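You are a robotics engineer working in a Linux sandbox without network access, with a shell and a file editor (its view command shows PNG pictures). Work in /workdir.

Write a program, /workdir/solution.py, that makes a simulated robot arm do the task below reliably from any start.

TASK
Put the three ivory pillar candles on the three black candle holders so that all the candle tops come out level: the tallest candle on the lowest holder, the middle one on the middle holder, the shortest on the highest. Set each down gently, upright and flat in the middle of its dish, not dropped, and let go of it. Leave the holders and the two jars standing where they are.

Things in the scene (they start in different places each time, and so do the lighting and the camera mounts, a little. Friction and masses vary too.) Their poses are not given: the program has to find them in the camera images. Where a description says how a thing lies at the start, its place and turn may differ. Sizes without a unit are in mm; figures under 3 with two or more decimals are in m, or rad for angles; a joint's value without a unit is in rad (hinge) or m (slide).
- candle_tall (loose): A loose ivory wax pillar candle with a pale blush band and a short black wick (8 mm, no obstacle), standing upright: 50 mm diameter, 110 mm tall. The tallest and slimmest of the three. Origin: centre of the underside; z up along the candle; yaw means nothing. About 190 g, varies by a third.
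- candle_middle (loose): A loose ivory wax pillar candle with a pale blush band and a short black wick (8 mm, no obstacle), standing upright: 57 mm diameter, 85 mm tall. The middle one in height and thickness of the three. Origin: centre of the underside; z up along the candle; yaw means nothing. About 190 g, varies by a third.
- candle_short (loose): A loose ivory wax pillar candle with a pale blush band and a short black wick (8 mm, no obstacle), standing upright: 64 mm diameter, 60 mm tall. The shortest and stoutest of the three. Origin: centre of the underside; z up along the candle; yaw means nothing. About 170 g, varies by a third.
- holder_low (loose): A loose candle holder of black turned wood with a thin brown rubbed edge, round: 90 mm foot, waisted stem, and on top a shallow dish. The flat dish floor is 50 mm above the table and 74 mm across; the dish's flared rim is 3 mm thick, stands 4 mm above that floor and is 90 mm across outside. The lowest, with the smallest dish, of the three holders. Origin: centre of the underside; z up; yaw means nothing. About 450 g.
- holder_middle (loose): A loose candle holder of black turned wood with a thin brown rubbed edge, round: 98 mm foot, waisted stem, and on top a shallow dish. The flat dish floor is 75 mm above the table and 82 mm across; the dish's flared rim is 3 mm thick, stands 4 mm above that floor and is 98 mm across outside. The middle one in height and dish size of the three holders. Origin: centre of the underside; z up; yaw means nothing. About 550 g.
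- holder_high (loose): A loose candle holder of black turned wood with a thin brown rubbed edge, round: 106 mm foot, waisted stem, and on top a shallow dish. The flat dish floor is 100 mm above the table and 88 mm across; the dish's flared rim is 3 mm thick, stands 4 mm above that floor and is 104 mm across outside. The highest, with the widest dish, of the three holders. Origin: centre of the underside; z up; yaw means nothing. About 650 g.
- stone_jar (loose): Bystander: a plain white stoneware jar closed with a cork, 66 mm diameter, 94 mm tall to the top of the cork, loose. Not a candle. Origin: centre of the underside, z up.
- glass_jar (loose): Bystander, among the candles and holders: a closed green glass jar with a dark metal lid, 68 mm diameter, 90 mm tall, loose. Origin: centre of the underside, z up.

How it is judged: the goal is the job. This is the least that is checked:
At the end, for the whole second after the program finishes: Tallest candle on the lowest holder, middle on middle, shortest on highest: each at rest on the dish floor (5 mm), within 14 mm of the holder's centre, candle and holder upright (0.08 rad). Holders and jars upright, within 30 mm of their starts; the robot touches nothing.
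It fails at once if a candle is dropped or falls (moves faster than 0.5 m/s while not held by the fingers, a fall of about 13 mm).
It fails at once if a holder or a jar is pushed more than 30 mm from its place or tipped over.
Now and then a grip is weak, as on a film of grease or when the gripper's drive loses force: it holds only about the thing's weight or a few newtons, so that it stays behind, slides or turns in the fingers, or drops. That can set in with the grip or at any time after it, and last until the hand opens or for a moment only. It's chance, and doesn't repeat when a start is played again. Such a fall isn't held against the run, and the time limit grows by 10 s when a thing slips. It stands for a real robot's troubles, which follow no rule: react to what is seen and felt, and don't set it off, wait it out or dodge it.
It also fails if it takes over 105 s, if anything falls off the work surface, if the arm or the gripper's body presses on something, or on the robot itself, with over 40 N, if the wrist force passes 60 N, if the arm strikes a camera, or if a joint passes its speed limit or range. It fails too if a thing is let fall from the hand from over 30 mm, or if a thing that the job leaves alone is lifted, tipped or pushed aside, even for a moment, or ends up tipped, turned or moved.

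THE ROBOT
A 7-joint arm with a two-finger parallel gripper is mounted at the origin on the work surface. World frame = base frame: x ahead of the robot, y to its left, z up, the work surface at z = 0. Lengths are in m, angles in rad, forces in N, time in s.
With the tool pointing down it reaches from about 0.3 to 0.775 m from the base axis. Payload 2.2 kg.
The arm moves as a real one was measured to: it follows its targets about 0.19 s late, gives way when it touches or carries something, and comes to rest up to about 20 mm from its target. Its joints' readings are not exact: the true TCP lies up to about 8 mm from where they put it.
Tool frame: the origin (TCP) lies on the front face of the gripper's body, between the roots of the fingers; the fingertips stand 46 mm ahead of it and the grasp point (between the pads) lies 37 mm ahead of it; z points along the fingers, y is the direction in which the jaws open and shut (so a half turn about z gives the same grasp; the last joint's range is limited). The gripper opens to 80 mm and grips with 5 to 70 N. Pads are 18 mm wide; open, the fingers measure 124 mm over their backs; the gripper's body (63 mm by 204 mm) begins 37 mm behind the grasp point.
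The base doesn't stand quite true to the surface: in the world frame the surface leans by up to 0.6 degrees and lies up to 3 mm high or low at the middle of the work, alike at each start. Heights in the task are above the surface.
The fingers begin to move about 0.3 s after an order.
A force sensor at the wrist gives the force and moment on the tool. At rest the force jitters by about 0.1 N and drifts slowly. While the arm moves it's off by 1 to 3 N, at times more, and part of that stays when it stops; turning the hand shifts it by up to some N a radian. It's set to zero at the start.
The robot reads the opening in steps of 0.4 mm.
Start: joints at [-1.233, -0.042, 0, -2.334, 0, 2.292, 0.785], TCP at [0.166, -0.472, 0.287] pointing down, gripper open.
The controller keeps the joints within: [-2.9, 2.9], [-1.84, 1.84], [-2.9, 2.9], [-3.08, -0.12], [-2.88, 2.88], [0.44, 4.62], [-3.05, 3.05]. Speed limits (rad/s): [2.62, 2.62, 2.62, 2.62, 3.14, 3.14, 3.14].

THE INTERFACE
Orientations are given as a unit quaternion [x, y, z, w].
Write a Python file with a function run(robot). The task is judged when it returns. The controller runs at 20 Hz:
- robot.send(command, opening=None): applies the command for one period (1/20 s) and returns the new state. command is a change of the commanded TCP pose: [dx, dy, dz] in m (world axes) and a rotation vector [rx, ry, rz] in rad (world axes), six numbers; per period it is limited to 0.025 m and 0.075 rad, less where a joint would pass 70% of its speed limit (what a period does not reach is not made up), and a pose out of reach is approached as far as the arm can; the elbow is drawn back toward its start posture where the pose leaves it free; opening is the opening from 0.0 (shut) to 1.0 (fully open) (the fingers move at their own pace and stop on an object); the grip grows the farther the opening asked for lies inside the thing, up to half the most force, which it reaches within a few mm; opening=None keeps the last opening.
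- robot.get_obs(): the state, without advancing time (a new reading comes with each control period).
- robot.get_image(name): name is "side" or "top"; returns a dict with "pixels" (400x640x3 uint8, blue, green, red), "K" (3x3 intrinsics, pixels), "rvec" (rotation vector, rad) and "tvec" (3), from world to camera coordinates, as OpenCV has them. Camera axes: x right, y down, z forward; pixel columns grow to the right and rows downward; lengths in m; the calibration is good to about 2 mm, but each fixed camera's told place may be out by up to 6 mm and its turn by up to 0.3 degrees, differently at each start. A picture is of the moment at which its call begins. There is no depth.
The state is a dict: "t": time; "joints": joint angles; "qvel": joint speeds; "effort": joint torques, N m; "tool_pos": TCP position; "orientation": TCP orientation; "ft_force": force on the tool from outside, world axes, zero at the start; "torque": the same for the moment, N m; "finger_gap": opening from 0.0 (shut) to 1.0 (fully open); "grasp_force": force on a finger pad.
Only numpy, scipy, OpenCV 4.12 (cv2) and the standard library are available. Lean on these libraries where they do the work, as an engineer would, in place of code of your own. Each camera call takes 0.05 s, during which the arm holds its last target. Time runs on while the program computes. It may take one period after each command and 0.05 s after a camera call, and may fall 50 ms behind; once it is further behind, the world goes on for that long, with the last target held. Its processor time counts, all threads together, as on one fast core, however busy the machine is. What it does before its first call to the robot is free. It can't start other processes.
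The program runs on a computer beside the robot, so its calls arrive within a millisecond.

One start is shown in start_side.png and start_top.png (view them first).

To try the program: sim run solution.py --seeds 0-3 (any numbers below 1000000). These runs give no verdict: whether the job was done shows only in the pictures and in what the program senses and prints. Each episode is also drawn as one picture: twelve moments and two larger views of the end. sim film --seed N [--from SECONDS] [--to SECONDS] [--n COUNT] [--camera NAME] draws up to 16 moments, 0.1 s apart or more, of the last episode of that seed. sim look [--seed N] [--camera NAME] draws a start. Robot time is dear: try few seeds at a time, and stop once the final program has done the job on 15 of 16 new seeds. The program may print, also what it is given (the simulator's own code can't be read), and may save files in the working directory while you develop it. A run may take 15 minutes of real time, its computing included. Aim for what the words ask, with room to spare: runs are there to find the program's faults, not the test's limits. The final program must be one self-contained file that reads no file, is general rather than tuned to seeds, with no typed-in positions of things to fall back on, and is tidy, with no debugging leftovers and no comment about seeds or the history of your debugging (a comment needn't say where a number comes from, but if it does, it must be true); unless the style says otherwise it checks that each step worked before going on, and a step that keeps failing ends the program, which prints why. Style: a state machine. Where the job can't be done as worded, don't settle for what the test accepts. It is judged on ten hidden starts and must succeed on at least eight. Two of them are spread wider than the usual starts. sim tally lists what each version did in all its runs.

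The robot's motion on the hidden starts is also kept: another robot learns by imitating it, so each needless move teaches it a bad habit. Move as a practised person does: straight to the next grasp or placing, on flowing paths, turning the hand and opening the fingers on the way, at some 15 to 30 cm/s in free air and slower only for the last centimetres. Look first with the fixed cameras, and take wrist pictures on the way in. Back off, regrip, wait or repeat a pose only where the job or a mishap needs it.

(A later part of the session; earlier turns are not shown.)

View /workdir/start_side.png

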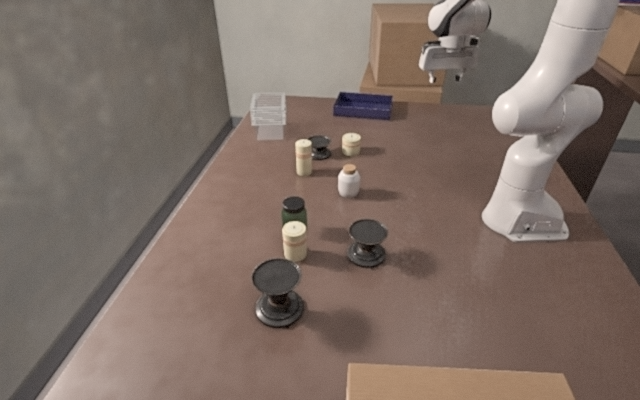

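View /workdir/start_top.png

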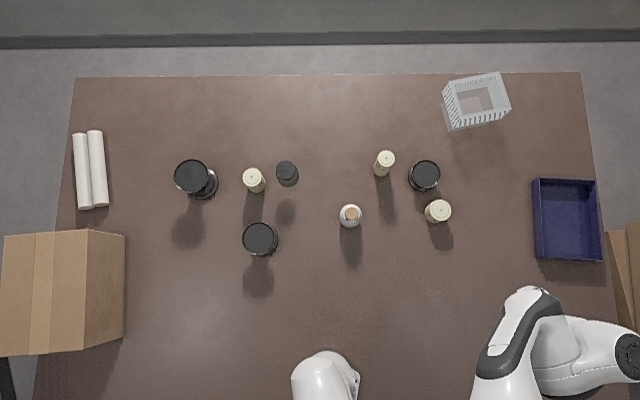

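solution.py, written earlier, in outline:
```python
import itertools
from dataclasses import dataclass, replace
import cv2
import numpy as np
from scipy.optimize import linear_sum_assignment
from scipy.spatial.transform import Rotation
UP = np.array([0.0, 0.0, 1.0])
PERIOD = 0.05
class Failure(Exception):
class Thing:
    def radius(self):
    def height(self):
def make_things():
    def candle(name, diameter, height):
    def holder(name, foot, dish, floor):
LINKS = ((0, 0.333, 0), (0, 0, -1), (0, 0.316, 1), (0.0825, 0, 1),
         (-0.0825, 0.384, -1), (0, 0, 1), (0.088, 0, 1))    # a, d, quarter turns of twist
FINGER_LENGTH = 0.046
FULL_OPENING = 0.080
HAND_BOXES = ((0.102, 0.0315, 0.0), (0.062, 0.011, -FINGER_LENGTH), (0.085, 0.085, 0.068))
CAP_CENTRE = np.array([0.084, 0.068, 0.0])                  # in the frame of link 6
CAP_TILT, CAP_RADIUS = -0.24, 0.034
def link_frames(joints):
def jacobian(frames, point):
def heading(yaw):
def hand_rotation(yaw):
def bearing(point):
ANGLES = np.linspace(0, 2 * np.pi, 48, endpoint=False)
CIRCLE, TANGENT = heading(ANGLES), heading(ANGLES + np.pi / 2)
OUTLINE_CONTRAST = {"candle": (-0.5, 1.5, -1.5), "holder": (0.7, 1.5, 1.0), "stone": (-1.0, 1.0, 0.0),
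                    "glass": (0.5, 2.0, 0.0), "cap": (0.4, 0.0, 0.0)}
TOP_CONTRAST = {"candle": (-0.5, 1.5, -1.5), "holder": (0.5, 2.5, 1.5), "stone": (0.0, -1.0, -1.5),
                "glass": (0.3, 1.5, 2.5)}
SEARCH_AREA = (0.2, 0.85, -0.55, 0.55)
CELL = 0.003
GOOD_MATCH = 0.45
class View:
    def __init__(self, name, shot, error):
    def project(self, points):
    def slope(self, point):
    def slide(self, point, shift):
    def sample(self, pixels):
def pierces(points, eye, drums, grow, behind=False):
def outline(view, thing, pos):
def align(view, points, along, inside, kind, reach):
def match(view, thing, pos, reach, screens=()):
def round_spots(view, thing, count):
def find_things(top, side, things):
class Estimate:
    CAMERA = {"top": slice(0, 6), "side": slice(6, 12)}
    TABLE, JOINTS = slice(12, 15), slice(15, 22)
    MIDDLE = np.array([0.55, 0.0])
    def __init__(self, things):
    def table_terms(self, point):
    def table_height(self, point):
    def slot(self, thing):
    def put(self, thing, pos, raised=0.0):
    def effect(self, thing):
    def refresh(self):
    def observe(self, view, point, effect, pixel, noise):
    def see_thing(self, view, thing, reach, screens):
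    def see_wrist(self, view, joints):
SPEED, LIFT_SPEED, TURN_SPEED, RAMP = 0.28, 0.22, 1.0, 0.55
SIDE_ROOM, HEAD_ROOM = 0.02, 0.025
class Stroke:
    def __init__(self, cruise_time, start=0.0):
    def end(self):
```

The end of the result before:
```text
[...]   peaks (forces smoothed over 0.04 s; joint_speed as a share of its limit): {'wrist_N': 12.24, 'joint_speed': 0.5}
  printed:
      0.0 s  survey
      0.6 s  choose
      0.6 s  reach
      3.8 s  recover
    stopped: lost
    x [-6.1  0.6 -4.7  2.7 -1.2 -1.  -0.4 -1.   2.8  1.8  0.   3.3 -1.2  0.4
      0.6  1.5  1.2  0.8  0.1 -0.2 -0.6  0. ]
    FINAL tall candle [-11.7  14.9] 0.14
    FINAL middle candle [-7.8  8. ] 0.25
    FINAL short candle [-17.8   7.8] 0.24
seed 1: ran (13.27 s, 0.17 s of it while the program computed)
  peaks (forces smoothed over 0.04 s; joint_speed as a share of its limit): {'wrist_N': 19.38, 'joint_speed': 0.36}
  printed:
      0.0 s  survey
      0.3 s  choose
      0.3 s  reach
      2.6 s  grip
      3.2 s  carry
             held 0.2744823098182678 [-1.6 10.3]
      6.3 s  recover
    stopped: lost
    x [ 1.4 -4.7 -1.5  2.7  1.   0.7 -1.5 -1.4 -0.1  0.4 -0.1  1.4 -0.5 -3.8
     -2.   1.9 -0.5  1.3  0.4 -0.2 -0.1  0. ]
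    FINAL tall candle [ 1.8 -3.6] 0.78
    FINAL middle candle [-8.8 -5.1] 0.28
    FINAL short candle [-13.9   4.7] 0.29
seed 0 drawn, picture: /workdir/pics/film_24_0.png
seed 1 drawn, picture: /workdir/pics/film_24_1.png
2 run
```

```bash
cd /workdir; cat > lg.py <<'E'
import pickle,glob,sys,numpy as np
np.set_printoptions(precision=1,suppress=True,linewidth=220,floatmode='fixed',sign=' ')
F=sorted(glob.glob('data/run_*'));d=pickle.load(open(F[int(sys.argv[1])],'rb'));a,b=map(float,sys.argv[2:4]);st=int(sys.argv[4]) if len(sys.argv)>4 else 1
print(np.array(d['pos'])*1e3)
f=lambda v,n=6:' '.join('%*.1f'%(n,x) for x in v)
for c,op,o,aim,pos,er in d['log'][::st]:
    if a<=o['t']<=b: print('%5.2f'%o['t'],f(aim[:3]*1e3),'%5.2f'%aim[3],'| e',f((pos-aim[:3])*1e3,5),'|',f(np.degrees(er),4),'| c',f(c[:3]*1e3,5),'| F',f(o['ft_force'],5),'| %.1f %.1f %.1f'%(op,o['finger_gap']*80,o['grasp_force']))
E
python3 lg.py 0 0 4.2;python3 lg.py 1 0 7
```

View /workdir/pics/film_24_1.png

```text
[[ 597.3  376.6   -1.0]
 [ 608.3  166.2   -1.1]
 [ 482.7  182.2   -1.1]
 [ 518.8 -320.1   -1.4]
 [ 518.2 -149.3   -1.3]
 [ 483.5   42.1   -1.2]
 [ 387.9 -265.6   -1.4]
 [ 639.1 -142.4   -1.3]]
 0.60  165.6 -471.6  285.0 -2.80 | e  -0.0  -0.0  -0.0 | -0.3 -0.1  0.0 | c   0.3   1.7   0.2 | F  -0.0  -0.1   0.1 | 1.0 80.0 0.0
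 0.65  165.7 -471.5  285.0 -2.80 | e  -0.1  -0.1  -0.0 | -0.3 -0.1  0.0 | c   2.0   8.0   1.3 | F  -0.0  -0.0   0.0 | 1.0 80.0 0.0
 0.70  166.0 -470.8  285.0 -2.80 | e  -0.4  -0.8   0.0 | -0.3 -0.1  0.0 | c   5.2   6.7  -0.2 | F  -0.2  -0.2   0.3 | 1.0 80.0 0.0
 0.75  166.8 -469.1  285.0 -2.80 | e  -1.2  -2.4  -0.0 | -0.3 -0.1  0.1 | c   4.7   9.1  -0.1 | F  -0.6  -0.7   0.6 | 1.0 80.0 0.0
 0.80  168.3 -466.1  285.0 -2.80 | e  -2.6  -5.0  -0.5 | -0.3 -0.1  0.1 | c   6.2  12.3   0.4 | F  -1.3  -0.8   0.2 | 1.0 80.0 0.0
 0.85  170.6 -461.5  285.0 -2.80 | e  -4.2  -8.1  -1.4 | -0.3 -0.1  0.2 | c   7.3  14.7   0.9 | F  -1.1  -2.0   0.3 | 1.0 80.0 0.0
 0.90  173.6 -455.2  285.0 -2.80 | e  -5.1 -11.3  -2.7 | -0.3 -0.1  0.3 | c   7.6  16.5   1.3 | F  -1.8  -2.0  -0.4 | 1.0 80.0 0.0
 0.95  177.5 -447.3  285.0 -2.79 | e  -5.2 -13.9  -4.0 | -0.4 -0.2  0.4 | c   7.4  17.2   1.5 | F  -1.8  -2.5  -0.8 | 1.0 80.0 0.0
 1.00  182.2 -437.7  285.0 -2.79 | e  -4.1 -15.5  -5.1 | -0.5 -0.3  0.3 | c   6.4  16.9   1.4 | F  -1.1  -1.4  -1.2 | 1.0 80.0 0.0
 1.05  187.6 -426.8  285.0 -2.78 | e  -1.9 -15.7  -5.6 | -0.6 -0.3  0.3 | c   5.0  15.5   1.0 | F  -0.8  -1.2  -0.5 | 1.0 80.0 0.0
 1.10  193.4 -414.9  285.0 -2.78 | e   1.5 -14.3  -5.4 | -0.7 -0.3  0.2 | c   3.3  13.1   0.3 | F  -0.0  -0.9  -0.8 | 1.0 80.0 0.0
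 1.15  199.5 -402.4  285.0 -2.77 | e   5.3 -11.6  -4.3 | -0.8 -0.3  0.1 | c   1.9  10.6  -0.5 | F   1.1  -0.3  -0.3 | 1.0 80.0 0.0
 1.20  205.7 -389.8  285.0 -2.76 | e   8.7  -7.8  -2.5 | -0.7 -0.2 -0.1 | c   2.2  10.1  -1.2 | F   1.9   1.2  -0.5 | 1.0 80.0 0.0
 1.25  211.8 -377.3  285.0 -2.76 | e  10.8  -3.8  -0.4 | -0.5 -0.2 -0.2 | c   3.3   9.8  -1.7 | F   0.8   0.7   0.3 | 1.0 80.0 0.0
 1.30  218.0 -364.7  285.0 -2.75 | e  10.7  -0.4   1.5 | -0.3 -0.2 -0.3 | c   5.0  10.0  -1.8 | F  -0.3   0.7   0.2 | 1.0 80.0 0.0
 1.35  224.1 -352.1  285.0 -2.75 | e   8.5   1.7   3.0 | -0.0 -0.2 -0.3 | c   6.9  11.0  -1.4 | F  -0.2   1.2  -0.7 | 1.0 80.0 0.0
 1.40  230.3 -339.5  285.0 -2.74 | e   4.7   2.4   3.7 |  0.2 -0.2 -0.2 | c   8.4  12.2  -0.8 | F  -0.5   1.6  -0.2 | 1.0 80.0 0.0
 1.45  236.5 -327.0  285.0 -2.73 | e   0.2   1.9   3.6 |  0.3 -0.2 -0.1 | c   9.3  13.3   0.0 | F  -1.2  -0.7   0.1 | 1.0 80.0 0.0
 1.50  242.6 -314.4  285.0 -2.73 | e  -3.8   0.7   2.8 |  0.2 -0.1  0.1 | c   9.3  13.9   0.6 | F  -1.3   0.6  -0.1 | 1.0 80.0 0.0
 1.55  248.8 -301.8  285.0 -2.72 | e  -6.4  -0.7   1.7 |  0.1 -0.0  0.2 | c   8.7  13.8   0.7 | F  -1.7   0.1  -0.2 | 1.0 80.0 0.0
 1.60  254.9 -289.3  285.0 -2.71 | e  -7.1  -1.9   0.4 | -0.0  0.1  0.3 | c   7.2  13.7   0.9 | F  -1.2   0.4  -0.3 | 1.0 80.0 0.0
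 1.65  261.1 -276.7  285.0 -2.71 | e  -5.9  -2.4  -0.7 | -0.1  0.1  0.3 | c   5.5  13.3   0.9 | F  -0.5   0.3   0.3 | 1.0 80.0 0.0
 1.70  267.3 -264.1  285.0 -2.70 | e  -3.3  -2.4  -1.4 | -0.1  0.1  0.2 | c   4.1  12.7   0.7 | F  -0.3  -0.3  -0.4 | 1.0 80.0 0.0
 1.75  273.4 -251.5  285.0 -2.70 | e  -0.0  -1.7  -1.7 | -0.0  0.1  0.1 | c   3.2  12.2   0.4 | F   0.3   0.6  -0.7 | 1.0 80.0 0.0
 1.80  279.6 -239.0  285.0 -2.69 | e   3.0  -0.6  -1.7 |  0.1  0.1 -0.0 | c   3.1  11.7   0.1 | F  -0.0   0.4  -0.5 | 1.0 80.0 0.0
 1.85  285.7 -226.4  285.0 -2.68 | e   4.9   0.7  -1.5 |  0.2  0.0 -0.1 | c   3.8  11.4  -0.1 | F   1.2   0.1  -0.7 | 1.0 80.0 0.0
 1.90  291.9 -213.8  285.0 -2.68 | e   5.3   1.9  -1.1 |  0.2 -0.0 -0.2 | c   5.0  11.4  -0.3 | F   0.7   0.1  -0.2 | 1.0 80.0 0.0
 1.95  298.0 -201.2  285.0 -2.67 | e   4.3   2.5  -0.5 |  0.2 -0.1 -0.2 | c   6.3  11.7  -0.4 | F   1.0   0.4  -0.5 | 1.0 80.0 0.0
 2.00  304.2 -188.7  285.0 -2.67 | e   2.2   2.5   0.0 |  0.2 -0.1 -0.1 | c   7.3  12.2  -0.5 | F  -0.5  -0.1  -0.0 | 1.0 80.0 0.0
 2.05  310.4 -176.1  285.0 -2.66 | e  -0.2   1.9   0.6 |  0.2 -0.0 -0.0 | c   7.9  12.7  -0.6 | F   0.3  -0.1  -0.0 | 1.0 80.0 0.0
 2.10  316.5 -163.5  285.0 -2.65 | e  -2.6   1.0   1.1 |  0.3  0.1  0.0 | c   8.0  13.1  -0.6 | F  -1.1  -0.3   0.5 | 1.0 80.0 0.0
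 2.15  322.7 -151.0  285.0 -2.65 | e  -4.3   0.2   1.5 |  0.4  0.2  0.1 | c   8.6  12.9   0.2 | F  -1.4   0.3  -0.5 | 1.0 80.0 0.0
 2.20  328.8 -138.4  285.0 -2.64 | e  -5.3  -0.4   1.6 |  0.5  0.3  0.1 | c   9.3  12.5   1.1 | F  -1.6  -0.5   0.2 | 1.0 80.0 0.0
 2.25  335.0 -125.8  285.0 -2.63 | e  -6.2  -0.3   1.2 |  0.6  0.3  0.1 | c   9.9  12.0   0.4 | F  -0.4  -0.1   0.0 | 1.0 80.0 0.0
 2.30  341.2 -113.2  285.0 -2.63 | e  -7.4   0.1   0.6 |  0.7  0.2  0.1 | c  10.0  11.8  -2.1 | F  -1.0   0.9  -0.1 | 1.0 80.0 0.0
 2.35  347.3 -100.7  285.0 -2.62 | e  -8.2   0.6   0.5 |  0.8  0.2  0.1 | c   8.7  12.1  -1.4 | F  -0.8   0.0  -0.8 | 1.0 80.0 0.0
 2.40  353.5  -88.1  285.0 -2.62 | e  -8.2   0.9   1.2 |  1.0  0.3  0.1 | c   6.8  12.5  -0.7 | F  -0.8   0.2  -0.7 | 1.0 80.0 0.0
 2.45  359.6  -75.5  285.0 -2.61 | e  -7.4   1.0   2.2 |  1.0  0.3  0.0 | c   6.2  12.5  -1.1 | F  -0.8   0.9  -0.2 | 1.0 80.0 0.0
 2.50  365.8  -62.9  285.0 -2.60 | e  -6.2   0.9   3.0 |  1.0  0.3 -0.0 | c   5.8  12.6  -1.1 | F  -0.8   0.0  -0.2 | 1.0 80.0 0.0
 2.55  371.9  -50.4  285.0 -2.60 | e  -4.8   0.6   3.3 |  0.8  0.3 -0.1 | c   5.7  12.8  -0.8 | F  -0.3  -0.1  -0.0 | 1.0 80.0 0.0
 2.60  378.1  -37.8  285.0 -2.59 | e  -3.8   0.0   3.1 |  0.6  0.2 -0.1 | c   6.4  12.8  -1.9 | F  -0.6  -0.8  -0.2 | 1.0 80.0 0.0
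 2.65  384.3  -25.2  284.8 -2.59 | e  -3.1  -0.5   2.7 |  0.3 -0.0 -0.0 | c   6.1  13.1  -3.9 | F  -0.1  -0.2  -0.1 | 1.0 80.0 0.0
 2.70  390.4  -12.7  284.0 -2.58 | e  -2.9  -0.9   2.5 |  0.0 -0.3  0.1 | c   6.1  13.1  -5.7 | F  -0.5   0.4  -0.7 | 1.0 80.0 0.0
 2.75  396.6   -0.1  282.2 -2.57 | e  -2.5  -1.1   3.1 | -0.2 -0.2  0.2 | c   5.9  12.9  -8.2 | F   0.1   0.6  -0.5 | 1.0 80.0 0.0
 2.80  402.7   12.5  279.2 -2.57 | e  -2.1  -1.0   4.5 | -0.4 -0.0  0.3 | c   5.9  12.0 -10.6 | F   0.5  -0.3  -0.3 | 1.0 80.0 0.0
 2.85  408.9   25.1  274.7 -2.56 | e  -2.1  -0.9   6.5 | -0.4  0.2  0.4 | c   6.2  12.3 -12.6 | F  -0.1  -0.9   1.3 | 1.0 80.0 0.0
 2.90  415.1   37.6  268.7 -2.55 | e  -2.4  -0.9   8.7 | -0.1  0.4  0.3 | c   6.5  12.9 -14.1 | F   0.1  -0.6   1.4 | 1.0 80.0 0.0
 3.00  426.1   62.5  252.5 -2.54 | e  -2.9  -1.4  12.4 |  1.3  0.6 -0.0 | c   6.6  13.3 -16.2 | F  -0.5  -0.6   0.8 | 1.0 80.0 0.0
 3.05  431.4   74.9  242.6 -2.54 | e  -3.0  -1.7  13.4 |  1.8  0.6 -0.2 | c   6.9  12.7 -16.6 | F  -0.6   0.3   0.6 | 1.0 80.0 0.0
 3.10  436.8   87.3  232.0 -2.53 | e  -4.3  -2.8  14.3 |  1.8  0.4 -0.2 | c   7.2  14.1 -15.2 | F  -0.3   1.3   0.7 | 1.0 80.0 0.0
 3.15  442.5   99.8  221.0 -2.52 | e  -5.6  -5.5  15.5 |  1.5  0.4 -0.2 | c   7.3  15.3 -14.0 | F  -0.7  -0.5   0.0 | 1.0 80.0 0.0
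 3.20  448.2  112.3  209.9 -2.52 | e  -6.2  -8.9  16.2 |  1.2  0.4 -0.2 | c   6.3  16.5 -13.2 | F  -1.4  -1.5   0.2 | 1.0 80.0 0.0
 3.25  454.1  124.8  198.9 -2.51 | e  -6.1 -11.5  16.0 |  1.1  0.6 -0.2 | c   5.0  16.8 -13.3 | F  -0.7  -1.4   0.7 | 1.0 80.0 0.0
 3.30  459.7  136.8  187.9 -2.51 | e  -5.3 -12.2  15.1 |  0.9  0.8 -0.2 | c   4.7  14.4 -16.0 | F  -0.6  -1.4  -0.2 | 1.0 80.0 0.0
 3.35  465.0  147.8  176.8 -2.50 | e  -3.7 -10.2  13.7 |  0.5  0.8 -0.2 | c   2.5   4.8 -13.7 | F  -0.9  -1.9   0.6 | 1.0 80.0 0.0
 3.40  469.6  157.6  165.8 -2.50 | e  -1.6  -5.4  11.9 |  0.0  0.7 -0.2 | c  -0.1  -0.1 -11.0 | F  -0.8  -0.1   1.2 | 1.0 80.0 0.0
 3.45  473.5  165.9  154.8 -2.49 | e   0.8   1.6   9.4 | -0.5  0.5 -0.2 | c  -1.5  -4.2 -10.2 | F  -0.1   1.8   1.5 | 1.0 80.0 0.0
 3.50  476.7  172.4  143.7 -2.49 | e   3.2   9.2   6.0 | -0.9  0.1 -0.1 | c  -2.2  -6.9  -9.1 | F   1.2   3.0  -0.5 | 1.0 80.0 0.0
 3.55  479.0  177.3  132.7 -2.49 | e   4.7  15.5   1.8 | -1.1 -0.3 -0.0 | c  -2.3  -7.6  -7.4 | F   0.8   2.1  -0.9 | 1.0 80.0 0.0
 3.60  480.6  180.6  121.8 -2.48 | e   5.4  19.2  -2.9 | -1.1 -0.7 -0.0 | c  -1.9  -6.3  -4.0 | F  -0.5   2.7  -1.7 | 1.0 80.0 0.0
 3.70  482.1  182.9  101.7 -2.48 | e   4.2  17.5 -12.5 | -0.7 -1.2 -0.0 | c   0.1  -2.9  -1.4 | F  -1.2   0.2  -1.6 | 1.0 80.0 0.0
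 3.75  482.3  182.8   93.2 -2.48 | e   3.0  13.0 -16.4 | -0.4 -1.2 -0.0 | c   1.4   2.8   2.2 | F  -1.2   0.0  -2.4 | 1.0 80.0 0.0
 3.80  482.4  182.6   86.2 -2.48 | e   2.5   7.7 -18.8 | -0.2 -1.3  0.1 | c   0.7   3.5   2.7 | F  -4.9   3.9  28.6 | 1.0 80.0 0.0
 3.85  482.4  182.6   86.2 -2.48 | e   3.5   3.1 -24.5 | -0.3 -1.0  0.2 | c  -1.3   2.4  21.8 | F   0.2  -0.8   0.6 | 1.0 80.0 0.0
 3.90  482.4  182.6   86.3 -2.48 | e   6.1   1.1 -24.6 | -0.4 -0.4  0.4 | c  -5.6  -0.8  14.6 | F  -0.1  -1.3  -1.4 | 1.0 80.0 0.0
 3.95  482.4  182.6   87.0 -2.48 | e   7.2  -0.2 -25.2 | -0.4 -0.1  0.5 | c  -4.8  -2.6  11.4 | F  -1.2  -0.4  -2.4 | 1.0 80.0 0.0
 4.00  482.4  182.6   88.6 -2.48 | e   8.1   0.5 -25.0 | -0.5  0.0  0.5 | c  -3.0  -1.4   9.8 | F  -1.1   0.1  -2.2 | 1.0 80.0 0.0
 4.05  482.4  182.6   91.5 -2.48 | e   9.1   2.6 -22.9 | -0.6  0.2  0.7 | c  -1.8  -2.0   9.6 | F  -0.1   0.1  -1.8 | 1.0 80.0 0.0
 4.10  482.4  182.6   95.9 -2.48 | e   9.4   5.3 -19.4 | -0.7 -0.0  0.6 | c  -1.2  -2.8   9.2 | F  -0.1   0.1  -1.3 | 1.0 80.0 0.0
 4.15  482.4  182.6  101.8 -2.48 | e   9.2   8.0 -14.8 | -0.9 -0.3  0.3 | c  -0.7  -3.0   8.5 | F  -0.3   0.5  -1.0 | 1.0 80.0 0.0
 4.20  482.4  182.6  109.0 -2.48 | e   8.5   9.6 -10.0 | -0.8 -0.4 -0.1 | c  -0.4  -2.3   8.0 | F   0.2   0.4   0.6 | 1.0 80.0 0.0
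[[ 447.0 -222.6    0.3]
 [ 607.3  -85.0   -0.6]
 [ 333.9  387.4   -0.5]
 [ 522.3  291.1   -1.0]
 [ 534.5  123.0   -0.7]
 [ 638.1 -206.9   -0.5]
 [ 642.5   98.8   -1.1]
 [ 426.8 -116.7    0.2]]
 0.33  165.6 -471.6  285.0 -2.80 | e   0.0   0.0   0.0 | -0.3 -0.1 -0.0 | c   0.7   1.2   0.1 | F   0.0   0.1   0.0 | 1.0 80.0 0.0
 0.38  165.7 -471.5  285.0 -2.80 | e  -0.1  -0.1   0.0 | -0.3 -0.1  0.0 | c   4.1   6.7   0.8 | F  -0.1  -0.1  -0.1 | 1.0 80.0 0.0
 0.42  166.3 -471.0  285.0 -2.80 | e  -0.6  -0.6   0.0 | -0.3 -0.1 -0.0 | c   6.2   6.1   0.5 | F  -0.0  -0.1   0.0 | 1.0 80.0 0.0
 0.47  167.6 -469.7  285.0 -2.80 | e  -2.0  -1.8  -0.0 | -0.3 -0.1 -0.0 | c   7.9   6.7  -0.2 | F  -0.6  -0.3   0.4 | 1.0 80.0 0.0
 0.53  170.1 -467.5  285.0 -2.80 | e  -4.3  -3.7  -0.3 | -0.3 -0.1  0.0 | c  10.4   9.0   0.2 | F  -1.3  -0.4   0.5 | 1.0 80.0 0.0
 0.57  173.9 -464.1  285.0 -2.80 | e  -6.7  -6.0  -1.0 | -0.3 -0.1  0.1 | c  12.1  11.0   0.7 | F  -1.2  -0.6   0.7 | 1.0 80.0 0.0
 0.62  179.1 -459.4  285.0 -2.80 | e  -8.5  -8.4  -2.0 | -0.3 -0.1  0.1 | c  12.9  12.3   1.0 | F  -1.9  -0.7  -0.3 | 1.0 80.0 0.0
 0.68  185.7 -453.4  285.0 -2.81 | e  -9.2 -10.3  -3.0 | -0.3 -0.1  0.2 | c  12.7  12.8   1.2 | F  -2.3  -1.2  -0.9 | 1.0 80.0 0.0
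 0.72  193.6 -446.2  285.0 -2.81 | e  -8.4 -11.4  -3.9 | -0.3 -0.2  0.1 | c  11.7  12.5   1.1 | F  -1.6  -1.4  -2.0 | 1.0 80.0 0.0
 0.78  202.6 -438.1  285.0 -2.81 | e  -6.1 -11.2  -4.4 | -0.3 -0.2  0.1 | c  10.0  11.4   0.8 | F  -0.8  -0.5  -1.9 | 1.0 80.0 0.0
 0.82  212.4 -429.2  285.0 -2.81 | e  -2.5  -9.8  -4.3 | -0.3 -0.3 -0.0 | c   7.7   9.4   0.4 | F  -0.3  -0.7  -0.7 | 1.0 80.0 0.0
 0.88  222.7 -419.8  285.0 -2.81 | e   1.8  -7.3  -3.7 | -0.3 -0.2 -0.1 | c   5.7   7.4  -0.2 | F   0.4  -0.1  -0.2 | 1.0 80.0 0.0
 0.93  233.1 -410.4  285.0 -2.81 | e   5.8  -3.9  -2.5 | -0.3 -0.2 -0.3 | c   6.1   6.9  -0.7 | F   0.5   0.6  -0.8 | 1.0 80.0 0.0
 0.97  243.4 -401.0  285.0 -2.81 | e   8.6  -0.3  -1.1 | -0.2 -0.2 -0.4 | c   7.1   6.7  -1.0 | F   2.2   0.5  -0.1 | 1.0 80.0 0.0
 1.02  253.8 -391.6  285.0 -2.81 | e   9.2   2.5   0.2 | -0.1 -0.2 -0.5 | c   8.8   7.0  -1.2 | F   0.7   0.7   0.2 | 1.0 80.0 0.0
 1.07  264.2 -382.2  285.0 -2.81 | e   7.3   4.0   1.4 |  0.1 -0.2 -0.5 | c  10.9   7.8  -1.1 | F  -0.1   1.3   0.5 | 1.0 80.0 0.0
 1.12  274.6 -372.8  285.0 -2.81 | e   3.6   4.0   2.1 |  0.2 -0.2 -0.4 | c  12.8   9.0  -0.8 | F  -0.3   0.5  -0.0 | 1.0 80.0 0.0
 1.18  284.9 -363.4  285.0 -2.81 | e  -0.9   2.8   2.4 |  0.3 -0.2 -0.2 | c  14.0  10.1  -0.4 | F  -1.7   0.1  -0.7 | 1.0 80.0 0.0
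 1.23  295.3 -354.0  285.0 -2.81 | e  -5.2   0.9   2.2 |  0.3 -0.1 -0.1 | c  14.1  10.9  -0.1 | F  -1.9  -0.2   0.3 | 1.0 80.0 0.0
 1.27  305.7 -344.6  285.0 -2.81 | e  -8.2  -1.2   1.6 |  0.3 -0.1  0.1 | c  13.4  11.2   0.3 | F  -0.8  -0.2   0.1 | 1.0 80.0 0.0
 1.32  316.0 -335.2  285.0 -2.81 | e  -9.5  -2.5   1.2 |  0.3 -0.0  0.2 | c  12.2  10.7  -0.2 | F  -0.4  -0.8   0.5 | 1.0 80.0 0.0
 1.38  326.4 -325.8  285.0 -2.82 | e  -9.5  -2.5   1.1 |  0.3 -0.0  0.2 | c  13.0   7.8  -5.4 | F   0.1  -0.1   0.5 | 1.0 80.0 0.0
 1.48  347.1 -308.0  283.1 -2.82 | e  -6.9   2.8   2.5 |  0.6 -0.1  0.0 | c  16.2   8.7 -12.1 | F   1.7   1.7   0.5 | 1.0 80.0 0.0
 1.52  357.4 -299.3  280.6 -2.82 | e  -5.2   6.3   4.5 |  0.7 -0.1 -0.1 | c  14.2   7.4 -13.9 | F   0.9   1.3   0.9 | 1.0 80.0 0.0
 1.57  367.7 -290.5  276.7 -2.82 | e  -4.9   8.4   7.3 |  0.7 -0.1 -0.3 | c  10.1   5.7 -12.8 | F  -0.4   1.5   0.5 | 1.0 80.0 0.0
 1.62  378.1 -281.6  271.3 -2.82 | e  -5.7   8.5  10.5 |  0.8  0.1 -0.3 | c  11.1   7.7 -14.7 | F  -0.6   1.2   1.2 | 1.0 80.0 0.0
 1.68  388.4 -272.6  264.4 -2.82 | e  -6.2   7.3  13.1 |  0.7  0.3 -0.2 | c  10.9   8.9 -15.2 | F  -1.1   0.9   1.8 | 1.0 80.0 0.0
 1.73  398.7 -263.6  256.2 -2.82 | e  -6.6   5.2  14.3 |  0.7  0.5 -0.0 | c   8.5   8.0 -14.8 | F  -1.0  -0.2   1.6 | 1.0 80.0 0.0
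 1.77  408.6 -254.9  246.7 -2.82 | e  -6.7   2.8  14.2 |  0.8  0.5  0.1 | c   6.3   6.9 -13.5 | F  -0.8   0.3   1.2 | 1.0 80.0 0.0
 1.82  417.7 -246.9  236.3 -2.82 | e  -6.1   1.0  12.5 |  0.8  0.3  0.2 | c   4.1   5.0 -11.1 | F   0.6   0.7   2.1 | 1.0 80.0 0.0
 1.88  425.8 -239.8  225.4 -2.82 | e  -4.5   0.6   9.5 |  0.8  0.1  0.2 | c   1.7   2.6  -8.6 | F   0.9   0.8   1.7 | 1.0 80.0 0.0
 1.93  432.5 -233.8  214.4 -2.82 | e  -2.1   1.7   5.4 |  0.6 -0.1  0.1 | c  -0.7   0.1  -7.9 | F   1.7   0.4   0.2 | 1.0 80.0 0.0
 1.98  437.9 -229.0  203.4 -2.82 | e   0.7   4.1   1.0 |  0.3 -0.2  0.1 | c  -2.6  -2.7  -7.5 | F   1.2   1.4  -0.4 | 1.0 80.0 0.0
 2.02  441.9 -225.5  192.3 -2.82 | e   3.4   7.3  -2.8 | -0.2 -0.2  0.0 | c  -4.1  -5.1  -7.8 | F   1.3   1.5  -1.2 | 1.0 80.0 0.0
 2.08  444.6 -223.1  181.3 -2.82 | e   5.6  10.1  -5.3 | -0.6 -0.2 -0.0 | c  -3.6  -4.3  -7.4 | F   2.1   1.9  -1.0 | 1.0 80.0 0.0
 2.17  446.7 -221.5  160.2 -2.82 | e   6.4  10.9  -6.1 | -0.8 -0.1 -0.1 | c  -2.9  -3.2 -11.5 | F   1.6   1.8  -1.1 | 1.0 80.0 0.0
 2.23  446.9 -221.6  150.9 -2.82 | e   4.9   8.2  -5.6 | -0.7 -0.1  0.0 | c   1.9   1.6  -3.6 | F   1.5   1.2  -0.7 | 1.0 80.0 0.0
 2.27  446.8 -221.7  142.8 -2.82 | e   2.6   4.4  -4.7 | -0.6 -0.1  0.1 | c   2.7   2.4  -2.4 | F   0.7   0.0   0.4 | 1.0 80.0 0.0
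 2.33  446.8 -221.8  136.2 -2.82 | e   0.2  -0.1  -4.0 | -0.4 -0.1  0.2 | c   2.5   3.1  -0.9 | F  -0.3  -0.8  -0.1 | 1.0 80.0 0.0
 2.38  446.8 -221.9  131.0 -2.82 | e  -1.9  -3.8  -4.2 | -0.2 -0.1  0.4 | c   2.2   3.0   1.0 | F  -0.6  -0.6  -0.1 | 1.0 80.0 0.0
 2.42  446.8 -221.9  127.4 -2.82 | e  -3.1  -5.8  -5.2 | -0.1 -0.1  0.4 | c   1.3   2.1   2.4 | F  -0.7  -1.0  -0.6 | 1.0 80.0 0.0
 2.48  446.8 -222.0  125.0 -2.82 | e  -2.9  -5.9  -6.6 | -0.1 -0.1  0.4 | c  -1.0   0.8   4.6 | F  -0.4  -0.7  -1.1 | 0.0 80.0 0.0
 2.52  446.8 -222.0  123.8 -2.82 | e  -1.5  -4.3  -7.9 | -0.2 -0.2  0.3 | c  -2.8  -0.6   5.3 | F  -0.1  -0.0  -0.1 | 0.0 80.0 0.0
 2.58  446.8 -222.0  123.4 -2.82 | e   1.1  -2.1  -7.9 | -0.2 -0.1  0.2 | c  -3.4  -1.4   2.4 | F   0.4   0.9  -0.1 | 0.0 80.0 0.0
 2.62  446.8 -222.0  123.4 -2.82 | e   4.0   0.5  -6.9 | -0.1  0.1 -0.1 | c  -2.8  -2.1  -0.8 | F   0.8   1.0   0.1 | 0.0 80.0 0.0
 2.67  446.8 -222.0  123.4 -2.82 | e   6.4   2.7  -5.9 | -0.0  0.2 -0.5 | c   0.3  -0.9  -3.0 | F   0.3   1.1  -0.2 | 0.0 80.0 0.0
 2.73  446.8 -222.0  123.4 -2.82 | e   7.8   4.1  -4.7 |  0.0  0.3 -0.7 | c  -1.0  -0.8  -0.3 | F   0.5   0.4   0.1 | 0.0 80.0 0.0
 2.77  446.8 -222.0  123.4 -2.82 | e   8.4   4.0  -3.4 |  0.1  0.4 -0.7 | c  -0.6  -0.2  -0.3 | F   0.2   0.5   0.6 | 0.0 77.7 0.0
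 2.83  446.8 -222.0  123.4 -2.82 | e   8.2   2.8  -2.7 |  0.2  0.5 -0.5 | c  -0.3   0.4  -0.2 | F   0.2   0.3   0.3 | 0.0 74.0 0.0
 2.88  446.8 -222.0  123.4 -2.82 | e   7.4   1.1  -2.5 |  0.3  0.4 -0.3 | c  -0.1   0.7   0.1 | F  -0.1   0.5  -0.2 | 0.0 69.1 0.0
 2.92  446.8 -222.0  123.4 -2.82 | e   6.4  -0.8  -2.7 |  0.4  0.4 -0.0 | c   0.1   0.8   0.2 | F  -0.5  -0.1  -0.1 | 0.0 64.3 0.0
 2.98  446.8 -222.0  123.4 -2.82 | e   5.5  -2.4  -2.9 |  0.4  0.4  0.2 | c   0.1   0.8   0.2 | F  -0.5  -0.2  -0.0 | 0.0 59.4 0.0
 3.02  446.8 -222.0  123.4 -2.82 | e   5.0  -3.4  -3.0 |  0.4  0.3  0.4 | c  -0.0   0.6   0.2 | F  -0.0  -0.4   0.2 | 0.0 54.6 0.0
 3.08  446.8 -222.0  123.4 -2.82 | e   4.8  -3.7  -3.1 |  0.4  0.3  0.6 | c  -0.2   0.3   0.2 | F  -1.8  -0.9   2.9 | 0.0 49.7 10.5
 3.12  446.8 -222.0  123.4 -2.82 | e   4.9  -3.3  -3.2 |  0.4  0.3  0.6 | c  -0.3   0.0   0.2 | F  -0.4  -0.3   1.0 | 0.0 49.0 35.0
 3.17  446.8 -222.0  123.4 -2.82 | e   5.2  -2.7  -3.1 |  0.3  0.3  0.7 | c  -0.4  -0.1   0.2 | F  -0.1  -0.3   0.9 | 0.0 49.0 35.0
 3.23  446.8 -222.0  123.4 -2.82 | e   5.5  -2.1  -3.2 |  0.3  0.3  0.7 | c  -3.4   0.9   2.9 | F   0.2  -0.3   0.7 | 0.0 49.0 35.0
 3.27  446.8 -222.0  123.4 -2.82 | e   5.8  -1.5  -3.2 |  0.3  0.3  0.7 | c  -2.0  -0.2   4.4 | F   0.5  -0.3   0.1 | 0.0 49.0 35.0
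 3.33  446.8 -222.0  124.0 -2.82 | e   6.0  -1.1  -3.8 |  0.3  0.3  0.7 | c  -2.2  -0.6   6.0 | F   0.5   0.1  -1.2 | 0.0 49.0 35.0
 3.38  446.8 -222.0  125.5 -2.82 | e   5.7  -0.6  -5.2 |  0.2  0.2  0.7 | c  -1.6  -1.2   8.5 | F   0.3   0.5  -2.7 | 0.0 49.0 35.0
 3.42  446.8 -222.0  128.1 -2.82 | e   4.7   0.0  -7.6 | -0.0  0.0  0.5 | c   0.3  -0.5  11.2 | F   0.5   0.6  -3.0 | 0.0 49.0 35.0
 3.48  446.8 -222.0  132.2 -2.82 | e   3.3   0.4 -10.7 | -0.4 -0.2  0.1 | c   0.9  -0.3  13.5 | F   0.2   0.5  -3.6 | 0.0 49.0 35.0
 3.52  446.8 -222.0  137.7 -2.82 | e   1.9   0.4 -13.8 | -0.7 -0.3 -0.2 | c   0.9  -0.0  14.9 | F  -1.2   0.6  -4.3 | 0.0 49.0 35.0
 3.58  446.8 -222.0  144.7 -2.82 | e   1.1  -0.1 -16.1 | -0.9 -0.4 -0.4 | c   0.5   0.4  15.4 | F   0.1   0.2  -4.5 | 0.0 49.0 35.0
 3.62  446.8 -222.0  153.0 -2.82 | e   1.1  -1.0 -17.2 | -0.9 -0.4 -0.5 | c  -0.1   0.9  14.8 | F   0.5  -0.2  -4.9 | 0.0 49.0 35.0
 3.67  446.8 -222.0  162.6 -2.82 | e   1.3  -2.3 -16.8 | -0.7 -0.3 -0.4 | c  -0.4   1.3  13.3 | F  -0.2  -0.1  -4.3 | 0.0 49.0 35.0
 3.73  446.8 -222.0  173.0 -2.82 | e   1.5  -3.7 -15.0 | -0.5 -0.3 -0.2 | c  -0.3   1.5  10.9 | F   1.1   0.2  -3.9 | 0.0 49.0 35.0
 3.77  446.8 -222.0  183.9 -2.82 | e   1.4  -4.7 -11.7 | -0.3 -0.2 -0.0 | c   0.8   0.9   7.9 | F   0.6   0.1  -2.5 | 0.0 49.0 35.0
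 3.83  446.8 -222.0  194.7 -2.82 | e   1.0  -5.0  -7.2 | -0.0 -0.2  0.1 | c   2.0  -0.1   4.8 | F   0.4  -0.6  -2.3 | 0.0 49.0 35.0
 3.88  446.8 -222.0  205.0 -2.82 | e   0.5  -4.5  -1.9 |  0.1 -0.1  0.1 | c   2.8  -1.1   2.3 | F  -0.4   0.2  -1.9 | 0.0 49.0 35.0
 3.92  446.8 -222.0  214.4 -2.82 | e  -0.0  -3.2   3.5 |  0.3  0.0  0.1 | c   0.6   0.7  -0.6 | F  -0.9   0.0  -1.5 | 0.0 49.0 35.0
 3.98  446.9 -221.8  222.7 -2.82 | e  -0.5  -1.6   8.3 |  0.4  0.1  0.0 | c   1.8   5.1  -2.3 | F  -0.9   0.5  -1.1 | 0.0 49.0 35.0
 4.03  447.0 -220.9  229.5 -2.82 | e  -0.7  -0.6  11.9 |  0.5  0.2 -0.1 | c   1.4  11.0  -3.8 | F  -1.0   0.1  -0.1 | 0.0 49.0 35.0
 4.08  447.3 -218.8  234.8 -2.82 | e  -0.9  -0.9  13.9 |  0.5  0.3 -0.2 | c  -1.8  11.1  -4.4 | F  -0.5  -0.1  -0.3 | 0.0 49.0 35.0
 4.12  447.9 -215.1  238.7 -2.82 | e  -1.2  -2.4  13.9 |  0.5  0.4 -0.3 | c   2.0  12.5  -2.5 | F  -0.2  -1.4  -0.3 | 0.0 49.0 35.0
 4.17  448.7 -209.6  241.2 -2.82 | e  -1.0  -4.8  12.2 |  0.4  0.4 -0.3 | c   2.6  14.9  -1.6 | F   0.5  -1.7  -0.8 | 0.0 49.0 35.0
 4.22  449.8 -202.2  242.6 -2.82 | e  -1.2  -7.2   9.3 |  0.3  0.2 -0.2 | c   3.0  16.6   0.0 | F   0.1  -2.3  -2.1 | 0.0 49.0 35.0
 4.28  451.2 -193.0  243.1 -2.82 | e  -2.3  -9.0   5.8 |  0.0 -0.1 -0.1 | c   3.3  17.5   2.3 | F  -0.1  -1.8  -2.1 | 0.0 49.0 35.0
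 4.33  452.8 -182.2  243.1 -2.82 | e  -3.2  -9.9   2.2 | -0.2 -0.6  0.0 | c   3.4  17.1   3.6 | F  -0.7  -2.0  -2.3 | 0.0 49.0 35.0
 4.38  454.7 -169.9  243.1 -2.82 | e  -3.1  -9.6  -1.1 | -0.3 -0.8  0.1 | c   2.3  15.7   3.0 | F  -0.0  -1.7  -1.5 | 0.0 49.0 35.0
 4.42  456.7 -156.6  243.1 -2.82 | e  -1.7  -7.9  -3.9 | -0.3 -0.9  0.1 | c   1.0  13.0   2.6 | F  -0.1  -2.0  -2.0 | 0.0 49.0 35.0
 4.47  458.7 -142.8  243.1 -2.82 | e   0.5  -4.8  -5.6 | -0.3 -0.8 -0.0 | c  -0.1  10.6   1.9 | F   0.5  -0.0  -2.5 | 0.0 49.0 35.0
 4.53  460.8 -128.9  243.1 -2.82 | e   3.0  -0.7  -6.0 | -0.3 -0.7 -0.2 | c  -0.4  10.3   0.9 | F   2.3   1.3  -2.4 | 0.0 49.0 35.0
 4.58  462.9 -115.1  243.1 -2.82 | e   4.9   3.4  -5.0 | -0.2 -0.6 -0.3 | c  -0.1  10.1  -0.3 | F   1.9   1.1  -1.3 | 0.0 49.0 35.0
 4.62  465.0 -101.2  243.1 -2.82 | e   5.9   6.3  -3.1 | -0.2 -0.4 -0.4 | c   0.6  10.8  -1.2 | F   2.2   1.1  -1.8 | 0.0 49.0 35.0
 4.67  467.1  -87.4  243.1 -2.82 | e   5.6   7.2  -0.7 | -0.1 -0.2 -0.4 | c   1.6  12.2  -1.9 | F   1.0   0.1  -2.1 | 0.0 49.0 35.0
 4.72  469.2  -73.5  243.1 -2.82 | e   4.2   6.1   1.6 |  0.0  0.0 -0.4 | c   3.0  14.0  -2.0 | F   0.5   0.3  -0.9 | 0.0 49.0 35.0
 4.78  471.2  -59.7  243.1 -2.82 | e   1.9   3.4   3.3 |  0.1  0.2 -0.3 | c   5.5  15.5  -2.2 | F   0.1  -0.4  -1.1 | 0.0 49.0 35.0
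 4.83  473.3  -45.9  243.1 -2.82 | e  -0.6  -0.1   4.3 |  0.2  0.3 -0.2 | c   7.5  16.5  -2.1 | F  -0.5  -0.4  -1.8 | 0.0 49.0 35.0
 4.88  475.4  -32.0  243.1 -2.82 | e  -2.9  -3.5   4.4 |  0.3  0.2 -0.1 | c   7.9  16.9  -2.3 | F   1.1  -0.9  -1.2 | 0.0 49.0 35.0
 4.92  477.5  -18.2  243.1 -2.82 | e  -4.5  -6.0   4.0 |  0.3  0.2  0.1 | c   3.9  16.4  -0.4 | F  -0.9  -1.1  -2.5 | 0.0 49.0 35.0
 4.97  479.6   -4.3  243.1 -2.82 | e  -6.0  -7.1   3.2 |  0.3  0.1  0.2 | c   3.5  15.3   0.4 | F  -1.1  -1.5  -1.3 | 0.0 49.0 35.0
 5.03  481.7    9.5  243.1 -2.82 | e  -6.5  -6.6   2.3 |  0.2  0.1  0.2 | c   2.8  13.8   0.6 | F  -0.6  -1.2  -2.1 | 0.0 49.0 35.0
 5.08  483.7   23.4  243.1 -2.82 | e  -6.1  -4.7   1.5 |  0.0  0.0  0.2 | c   2.0  12.7   0.6 | F  -0.8   0.2  -2.3 | 0.0 49.0 35.0
 5.12  485.8   37.2  243.1 -2.81 | e  -4.9  -2.0   0.8 | -0.2  0.1  0.2 | c   1.5  12.0   0.4 | F   0.6  -0.2  -1.6 | 0.0 49.0 35.0
 5.17  487.9   51.1  243.1 -2.81 | e  -3.4   0.6   0.4 | -0.3  0.1  0.1 | c   1.1  11.8   0.3 | F   0.2  -0.1  -2.0 | 0.0 49.0 35.0
 5.22  490.0   64.9  243.1 -2.81 | e  -2.0   2.4   0.0 | -0.3  0.2 -0.1 | c   1.1  12.2   0.2 | F   0.6   1.6  -2.0 | 0.0 49.0 35.0
 5.28  492.1   78.7  243.1 -2.81 | e  -1.2   3.1  -0.2 | -0.3  0.2 -0.1 | c   1.5  13.0   0.2 | F   0.9   0.1  -2.5 | 0.0 49.0 35.0
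 5.33  494.2   92.6  243.1 -2.81 | e  -0.9   2.8  -0.4 | -0.2  0.2 -0.2 | c   1.9  13.9   0.2 | F  -0.6   0.1  -1.7 | 0.0 49.0 35.0
 5.38  496.2  106.4  243.1 -2.81 | e  -1.1   1.5  -0.5 | -0.1  0.1 -0.1 | c   2.3  14.8   0.1 | F  -0.2  -0.3  -3.2 | 0.0 49.0 35.0
 5.42  498.3  120.3  243.1 -2.81 | e  -1.5  -0.4  -0.4 | -0.1  0.1 -0.0 | c   2.5  15.4   0.0 | F  -0.1  -0.7  -3.0 | 0.0 49.0 35.0
 5.58  502.5  147.8  243.1 -2.81 | e  -0.5   9.2   0.6 |  0.0  0.1  0.1 | c   3.2  19.1  -1.0 | F   1.2   2.0  -1.7 | 0.0 49.0 35.0
 5.62  504.5  161.6  243.1 -2.81 | e  -1.1   7.5   0.9 | -0.0  0.1  0.0 | c   2.5  14.4  -0.4 | F  -0.6   1.2  -1.9 | 0.0 49.0 35.0
 5.67  506.6  175.3  243.1 -2.81 | e  -2.1   3.3   0.9 | -0.1  0.1 -0.0 | c   3.0  16.8  -0.1 | F   0.0  -0.2  -2.2 | 0.0 49.0 35.0
 5.72  508.6  189.1  243.1 -2.81 | e  -3.0  -2.4   0.7 | -0.1  0.1 -0.0 | c   3.0  18.6  -0.0 | F  -0.4  -1.0  -2.4 | 0.0 49.0 35.0
 5.78  510.7  202.9  243.1 -2.81 | e  -3.4  -7.5   0.6 | -0.0  0.1  0.0 | c   2.7  18.6  -2.4 | F  -0.4  -1.1  -2.4 | 0.0 49.0 35.0
 5.83  512.8  216.7  242.7 -2.81 | e  -3.4 -10.7   1.0 |  0.1  0.1  0.0 | c   2.1  15.7  -5.9 | F  -0.4  -1.5  -2.2 | 0.0 49.0 35.0
 5.88  514.8  230.2  241.5 -2.81 | e  -3.0 -11.3   2.6 |  0.2  0.1  0.1 | c   2.0  10.8  -9.1 | F   0.1  -1.1  -1.5 | 0.0 49.0 35.0
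 5.92  516.7  242.9  238.9 -2.81 | e  -2.6  -8.6   5.3 |  0.2  0.2  0.1 | c   1.6   5.8 -11.9 | F  -0.3   0.4  -1.9 | 0.0 49.0 35.0
 5.97  518.4  254.4  234.9 -2.81 | e  -2.2  -3.0   8.8 |  0.1  0.3  0.0 | c   0.6   0.1 -13.3 | F  -0.6   1.2  -0.4 | 0.0 49.0 35.0
 6.03  519.9  264.3  229.4 -2.81 | e  -2.0   4.4  12.1 | -0.1  0.5 -0.1 | c   0.6  -4.4 -13.7 | F   0.8   2.5   0.3 | 0.0 49.0 35.0
 6.08  521.1  272.3  222.6 -2.81 | e  -2.4  11.3  14.0 | -0.2  0.4 -0.2 | c   1.1  -6.6 -12.2 | F   0.3   2.5   1.2 | 0.0 49.0 35.0
 6.12  522.1  278.5  215.0 -2.81 | e  -3.3  16.2  13.7 | -0.1  0.2 -0.2 | c   0.7  -6.1  -8.6 | F  -0.2   4.1  -0.3 | 0.0 49.0 35.0
 6.17  522.7  282.9  207.0 -2.81 | e  -3.6  18.2  11.0 |  0.0 -0.1 -0.2 | c  -1.7  -6.0  -4.3 | F  -0.6   3.1  -0.9 | 0.0 49.0 35.0
 6.28  523.5  286.8  192.5 -2.81 | e  -1.5  13.2  -1.2 |  0.3 -0.6 -0.0 | c  -4.7  -1.9   5.7 | F  -0.0   0.9  -2.9 | 0.0 49.0 35.0
 6.33  523.6  287.1  187.0 -2.81 | e   1.2   7.8  -8.6 |  0.4 -0.7  0.3 | c  -2.4   3.6   7.4 | F -11.6  -5.2  30.6 | 0.0 49.0 35.0
 6.38  523.6  287.1  187.0 -2.81 | e   4.2   1.9 -19.3 |  0.4 -0.9  0.8 | c   1.1   7.2   4.1 | F   0.6  -0.2  -0.4 | 1.0 49.0 34.8
 6.42  523.6  287.1  187.0 -2.81 | e   7.6  -1.3 -20.8 |  0.3 -0.5  1.2 | c  -0.0  -0.1   0.0 | F   1.6  -0.4  -1.8 | 1.0 49.0 34.8
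 6.47  523.6  287.1  187.0 -2.81 | e   9.2  -3.2 -20.4 |  0.3 -0.3  1.4 | c   0.0  -0.0  -0.0 | F   0.8  -0.8  -2.4 | 1.0 49.0 34.8
 6.53  523.6  287.1  187.0 -2.81 | e   9.4  -3.5 -20.0 |  0.3 -0.2  1.4 | c   0.0  -0.0  -0.0 | F   0.5  -0.6  -2.1 | 1.0 49.0 34.8
 6.58  523.6  287.1  187.0 -2.81 | e   9.0  -2.3 -19.3 |  0.3 -0.2  1.3 | c   0.0  -0.0  -0.0 | F  -0.1   0.5  -1.7 | 1.0 49.0 34.8
 6.62  523.6  287.1  187.0 -2.81 | e   8.3  -0.5 -18.6 |  0.4 -0.1  1.1 | c   0.0  -0.0  -0.0 | F   0.4   0.5  -1.8 | 1.0 49.0 34.8
 6.67  523.6  287.1  187.0 -2.81 | e   7.5   1.4 -17.9 |  0.4  0.1  0.8 | c   0.0  -0.0  -0.0 | F  -0.3   0.1  -0.2 | 1.0 51.2 0.0
 6.72  523.6  287.1  187.0 -2.81 | e   6.8   2.9 -17.3 |  0.5  0.2  0.6 | c   0.0  -0.0   0.0 | F   0.0   0.0   0.4 | 1.0 55.3 0.0
 6.78  523.6  287.1  187.0 -2.81 | e   6.5   4.0 -16.3 |  0.6  0.3  0.5 | c   0.0  -0.0   0.0 | F  -0.1   0.4  -0.0 | 1.0 59.8 0.0
 6.83  523.6  287.1  187.0 -2.81 | e   6.4   4.7 -15.3 |  0.6  0.4  0.5 | c   0.0  -0.0   0.0 | F  -0.0   0.5  -0.1 | 1.0 64.6 0.0
 6.88  523.6  287.1  187.0 -2.81 | e   6.5   5.0 -14.3 |  0.7  0.5  0.5 | c   0.0  -0.0   0.0 | F   0.3   0.5   0.1 | 1.0 69.5 0.0
 6.92  523.6  287.1  187.0 -2.81 | e   6.7   5.0 -13.6 |  0.7  0.6  0.6 | c   0.0  -0.0   0.0 | F   0.0   0.4  -0.0 | 1.0 74.7 0.0
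 6.97  523.6  287.1  187.0 -2.81 | e   6.9   4.9 -13.1 |  0.7  0.7  0.7 | c   0.0  -0.0   0.0 | F   0.0   0.3   0.2 | 1.0 78.1 0.0
```

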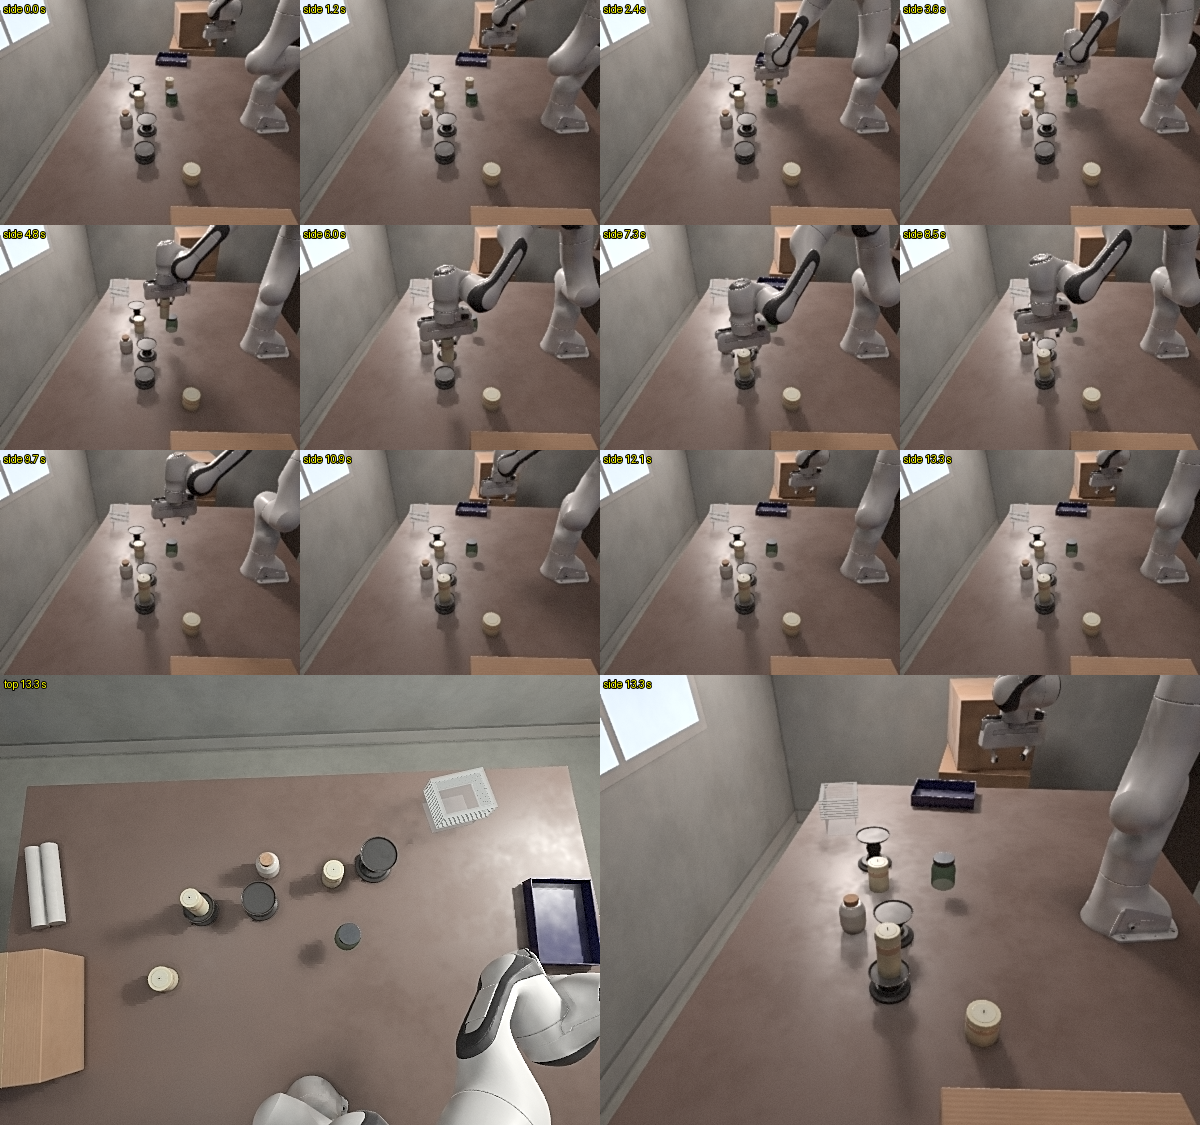

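```bash
cd /workdir; cat > id2.py <<'E'
from solution import *
import pickle,glob
from scipy.optimize import least_squares
from scipy.interpolate import CubicSpline
np.set_printoptions(precision=4,suppress=True,linewidth=200)
runs=[]
log,_=pickle.load(open(sorted(glob.glob('data/dyn_*'))[0],'rb'));runs.append([(p,Rotation.from_quat(q),o) for p,q,o in log])
for f in sorted(glob.glob('data/run_*')):
    d=pickle.load(open(f,'rb'));o=d['ims'][0][1];p=o['tool_pos'].copy();R=Rotation.from_quat(o['orientation']);L=[]
    for c,op,o,*_ in d['log']:
        p=p+c[:3];R=Rotation.from_rotvec(c[3:])*R;L.append((p,R,o))
    runs.append(L)
W=np.array([1,1,1,.15,.15,.15])
def prep(delay):
  out=[]
  for L in runs:
    t=np.array([o['t'] for _,_,o in L]);Q=CubicSpline(t,[o['joints'] for _,_,o in L]);V=CubicSpline(t,[o['qvel'] for _,_,o in L])
    bad=t[[abs(o['ft_force'][2])>6 or (0<o['grasp_force']<30) for _,_,o in L]]
    S=np.zeros(7);qp=Q(t[0])
    for i,(p,R,o) in enumerate(L[:-4]):
        u=t[i]-.025+delay;q=Q(u);v=V(u);a=(V(u+.05)-V(u-.05))/.1;S=np.clip(S+(q-qp)/.001,-1,1);qp=q
        if len(bad) and np.abs(bad-u).min()<.25 or np.abs(v).max()<.1: continue
        F=link_frames(q);x=F[6,:3,3]+.173*F[6,:3,2];J=jacobian(F,x);Rm=Rotation.from_matrix(F[6,:3,:3])*Rotation.from_rotvec([0,0,-np.pi/4])
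        e=np.r_[p-x,(R*Rm.inv()).as_rotvec()];Jf=jacobian(F,F[6,:3,3]+.107*F[6,:3,2])
        Ms=[]
        for k,pt in((3,F[3,:3,3]),(4,F[5,:3,3]),(7,F[6,:3,3]+.107*F[6,:3,2])):
            j=jacobian(F,pt)[:3].copy();j[:,k:]=0;Ms.append(j.T@j@a)
        tau=np.c_[np.diag(S),np.diag(v),np.array(Ms).T,a*[1,1,1,1,0,0,0],a*[0,0,0,0,1,1,1],J[2]*(o['grasp_force']>30)]
        out.append((J,Jf,tau,v,a,e))
  return [np.array(x) for x in zip(*out)]
def fit(k,D,show=False):
    J,Jf,tau,v,a,e=D
    K=np.diag([40.,30,50,25,35,25,10])+Jf.transpose(0,2,1)@np.diag([k[0]]*3+[k[1]]*3)@Jf
    X=np.concatenate([J@np.linalg.solve(K,tau),J@v[...,None],J@a[...,None]],2)*W[:,None];Y=e*W
    b=np.linalg.lstsq(X.reshape(-1,X.shape[2]),Y.ravel(),rcond=None)[0];r=Y-X@b
    if show: print(k,'\n',b[:14].reshape(2,7),b[14:],'\n res',r.std(0)*1e3)
    return r.ravel()
for dl in(0,.05,.1,.15):
    D=prep(dl);print('delay',dl);fit(least_squares(fit,[400,15],x_scale=[100,5],args=(D,)).x,D,1)
E
python3 id2.py
```

```text
delay 0
[356.3962   9.4161] 
 [[1.8659 1.1838 1.4273 0.7584 0.7666 0.1232 0.2725]
 [0.8285 3.2567 0.5278 3.6238 0.6666 1.4919 0.8964]] [5.3941 2.4401 4.0368 0.6854 0.2137 2.303  0.1658 0.0034] 
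 res [5.4327 5.9282 5.8697 1.8192 1.6307 2.096 ]
delay 0.05
[469.7066  13.3585] 
 [[ 1.3891  1.2036  1.1313  0.8551  0.7453  0.2394  0.3511]
 [ 0.337   3.4723 -2.2743  3.5219 -0.0116  1.2626  0.6736]] [6.1026 2.2311 4.426  0.3848 0.1187 3.2415 0.1384 0.002 ] 
 res [3.5472 3.3427 3.8454 1.3714 1.284  1.3603]
delay 0.1
[544.5761  16.2678] 
 [[ 0.783   1.1805  0.6864  0.9229  0.7092  0.3295  0.432 ]
 [ 0.0366  3.741  -3.2521  3.3084 -0.3636  1.0466  0.4556]] [ 6.18    2.2703  4.3053  0.0995  0.0471  3.9262  0.1025 -0.0007] 
 res [2.3515 2.01   2.6431 1.0312 1.0639 0.8963]
delay 0.15
[527.2994  15.999 ] 
 [[ 0.3633  1.0632  0.3285  0.9357  0.6665  0.3944  0.4558]
 [-0.5468  3.7929 -2.6399  2.8313 -0.4839  0.8133  0.259 ]] [ 5.5082  2.2982  3.6051 -0.1414  0.0068  3.9124  0.0607 -0.0035] 
 res [1.8667 1.8917 2.2056 0.8772 0.949  0.6686]
```

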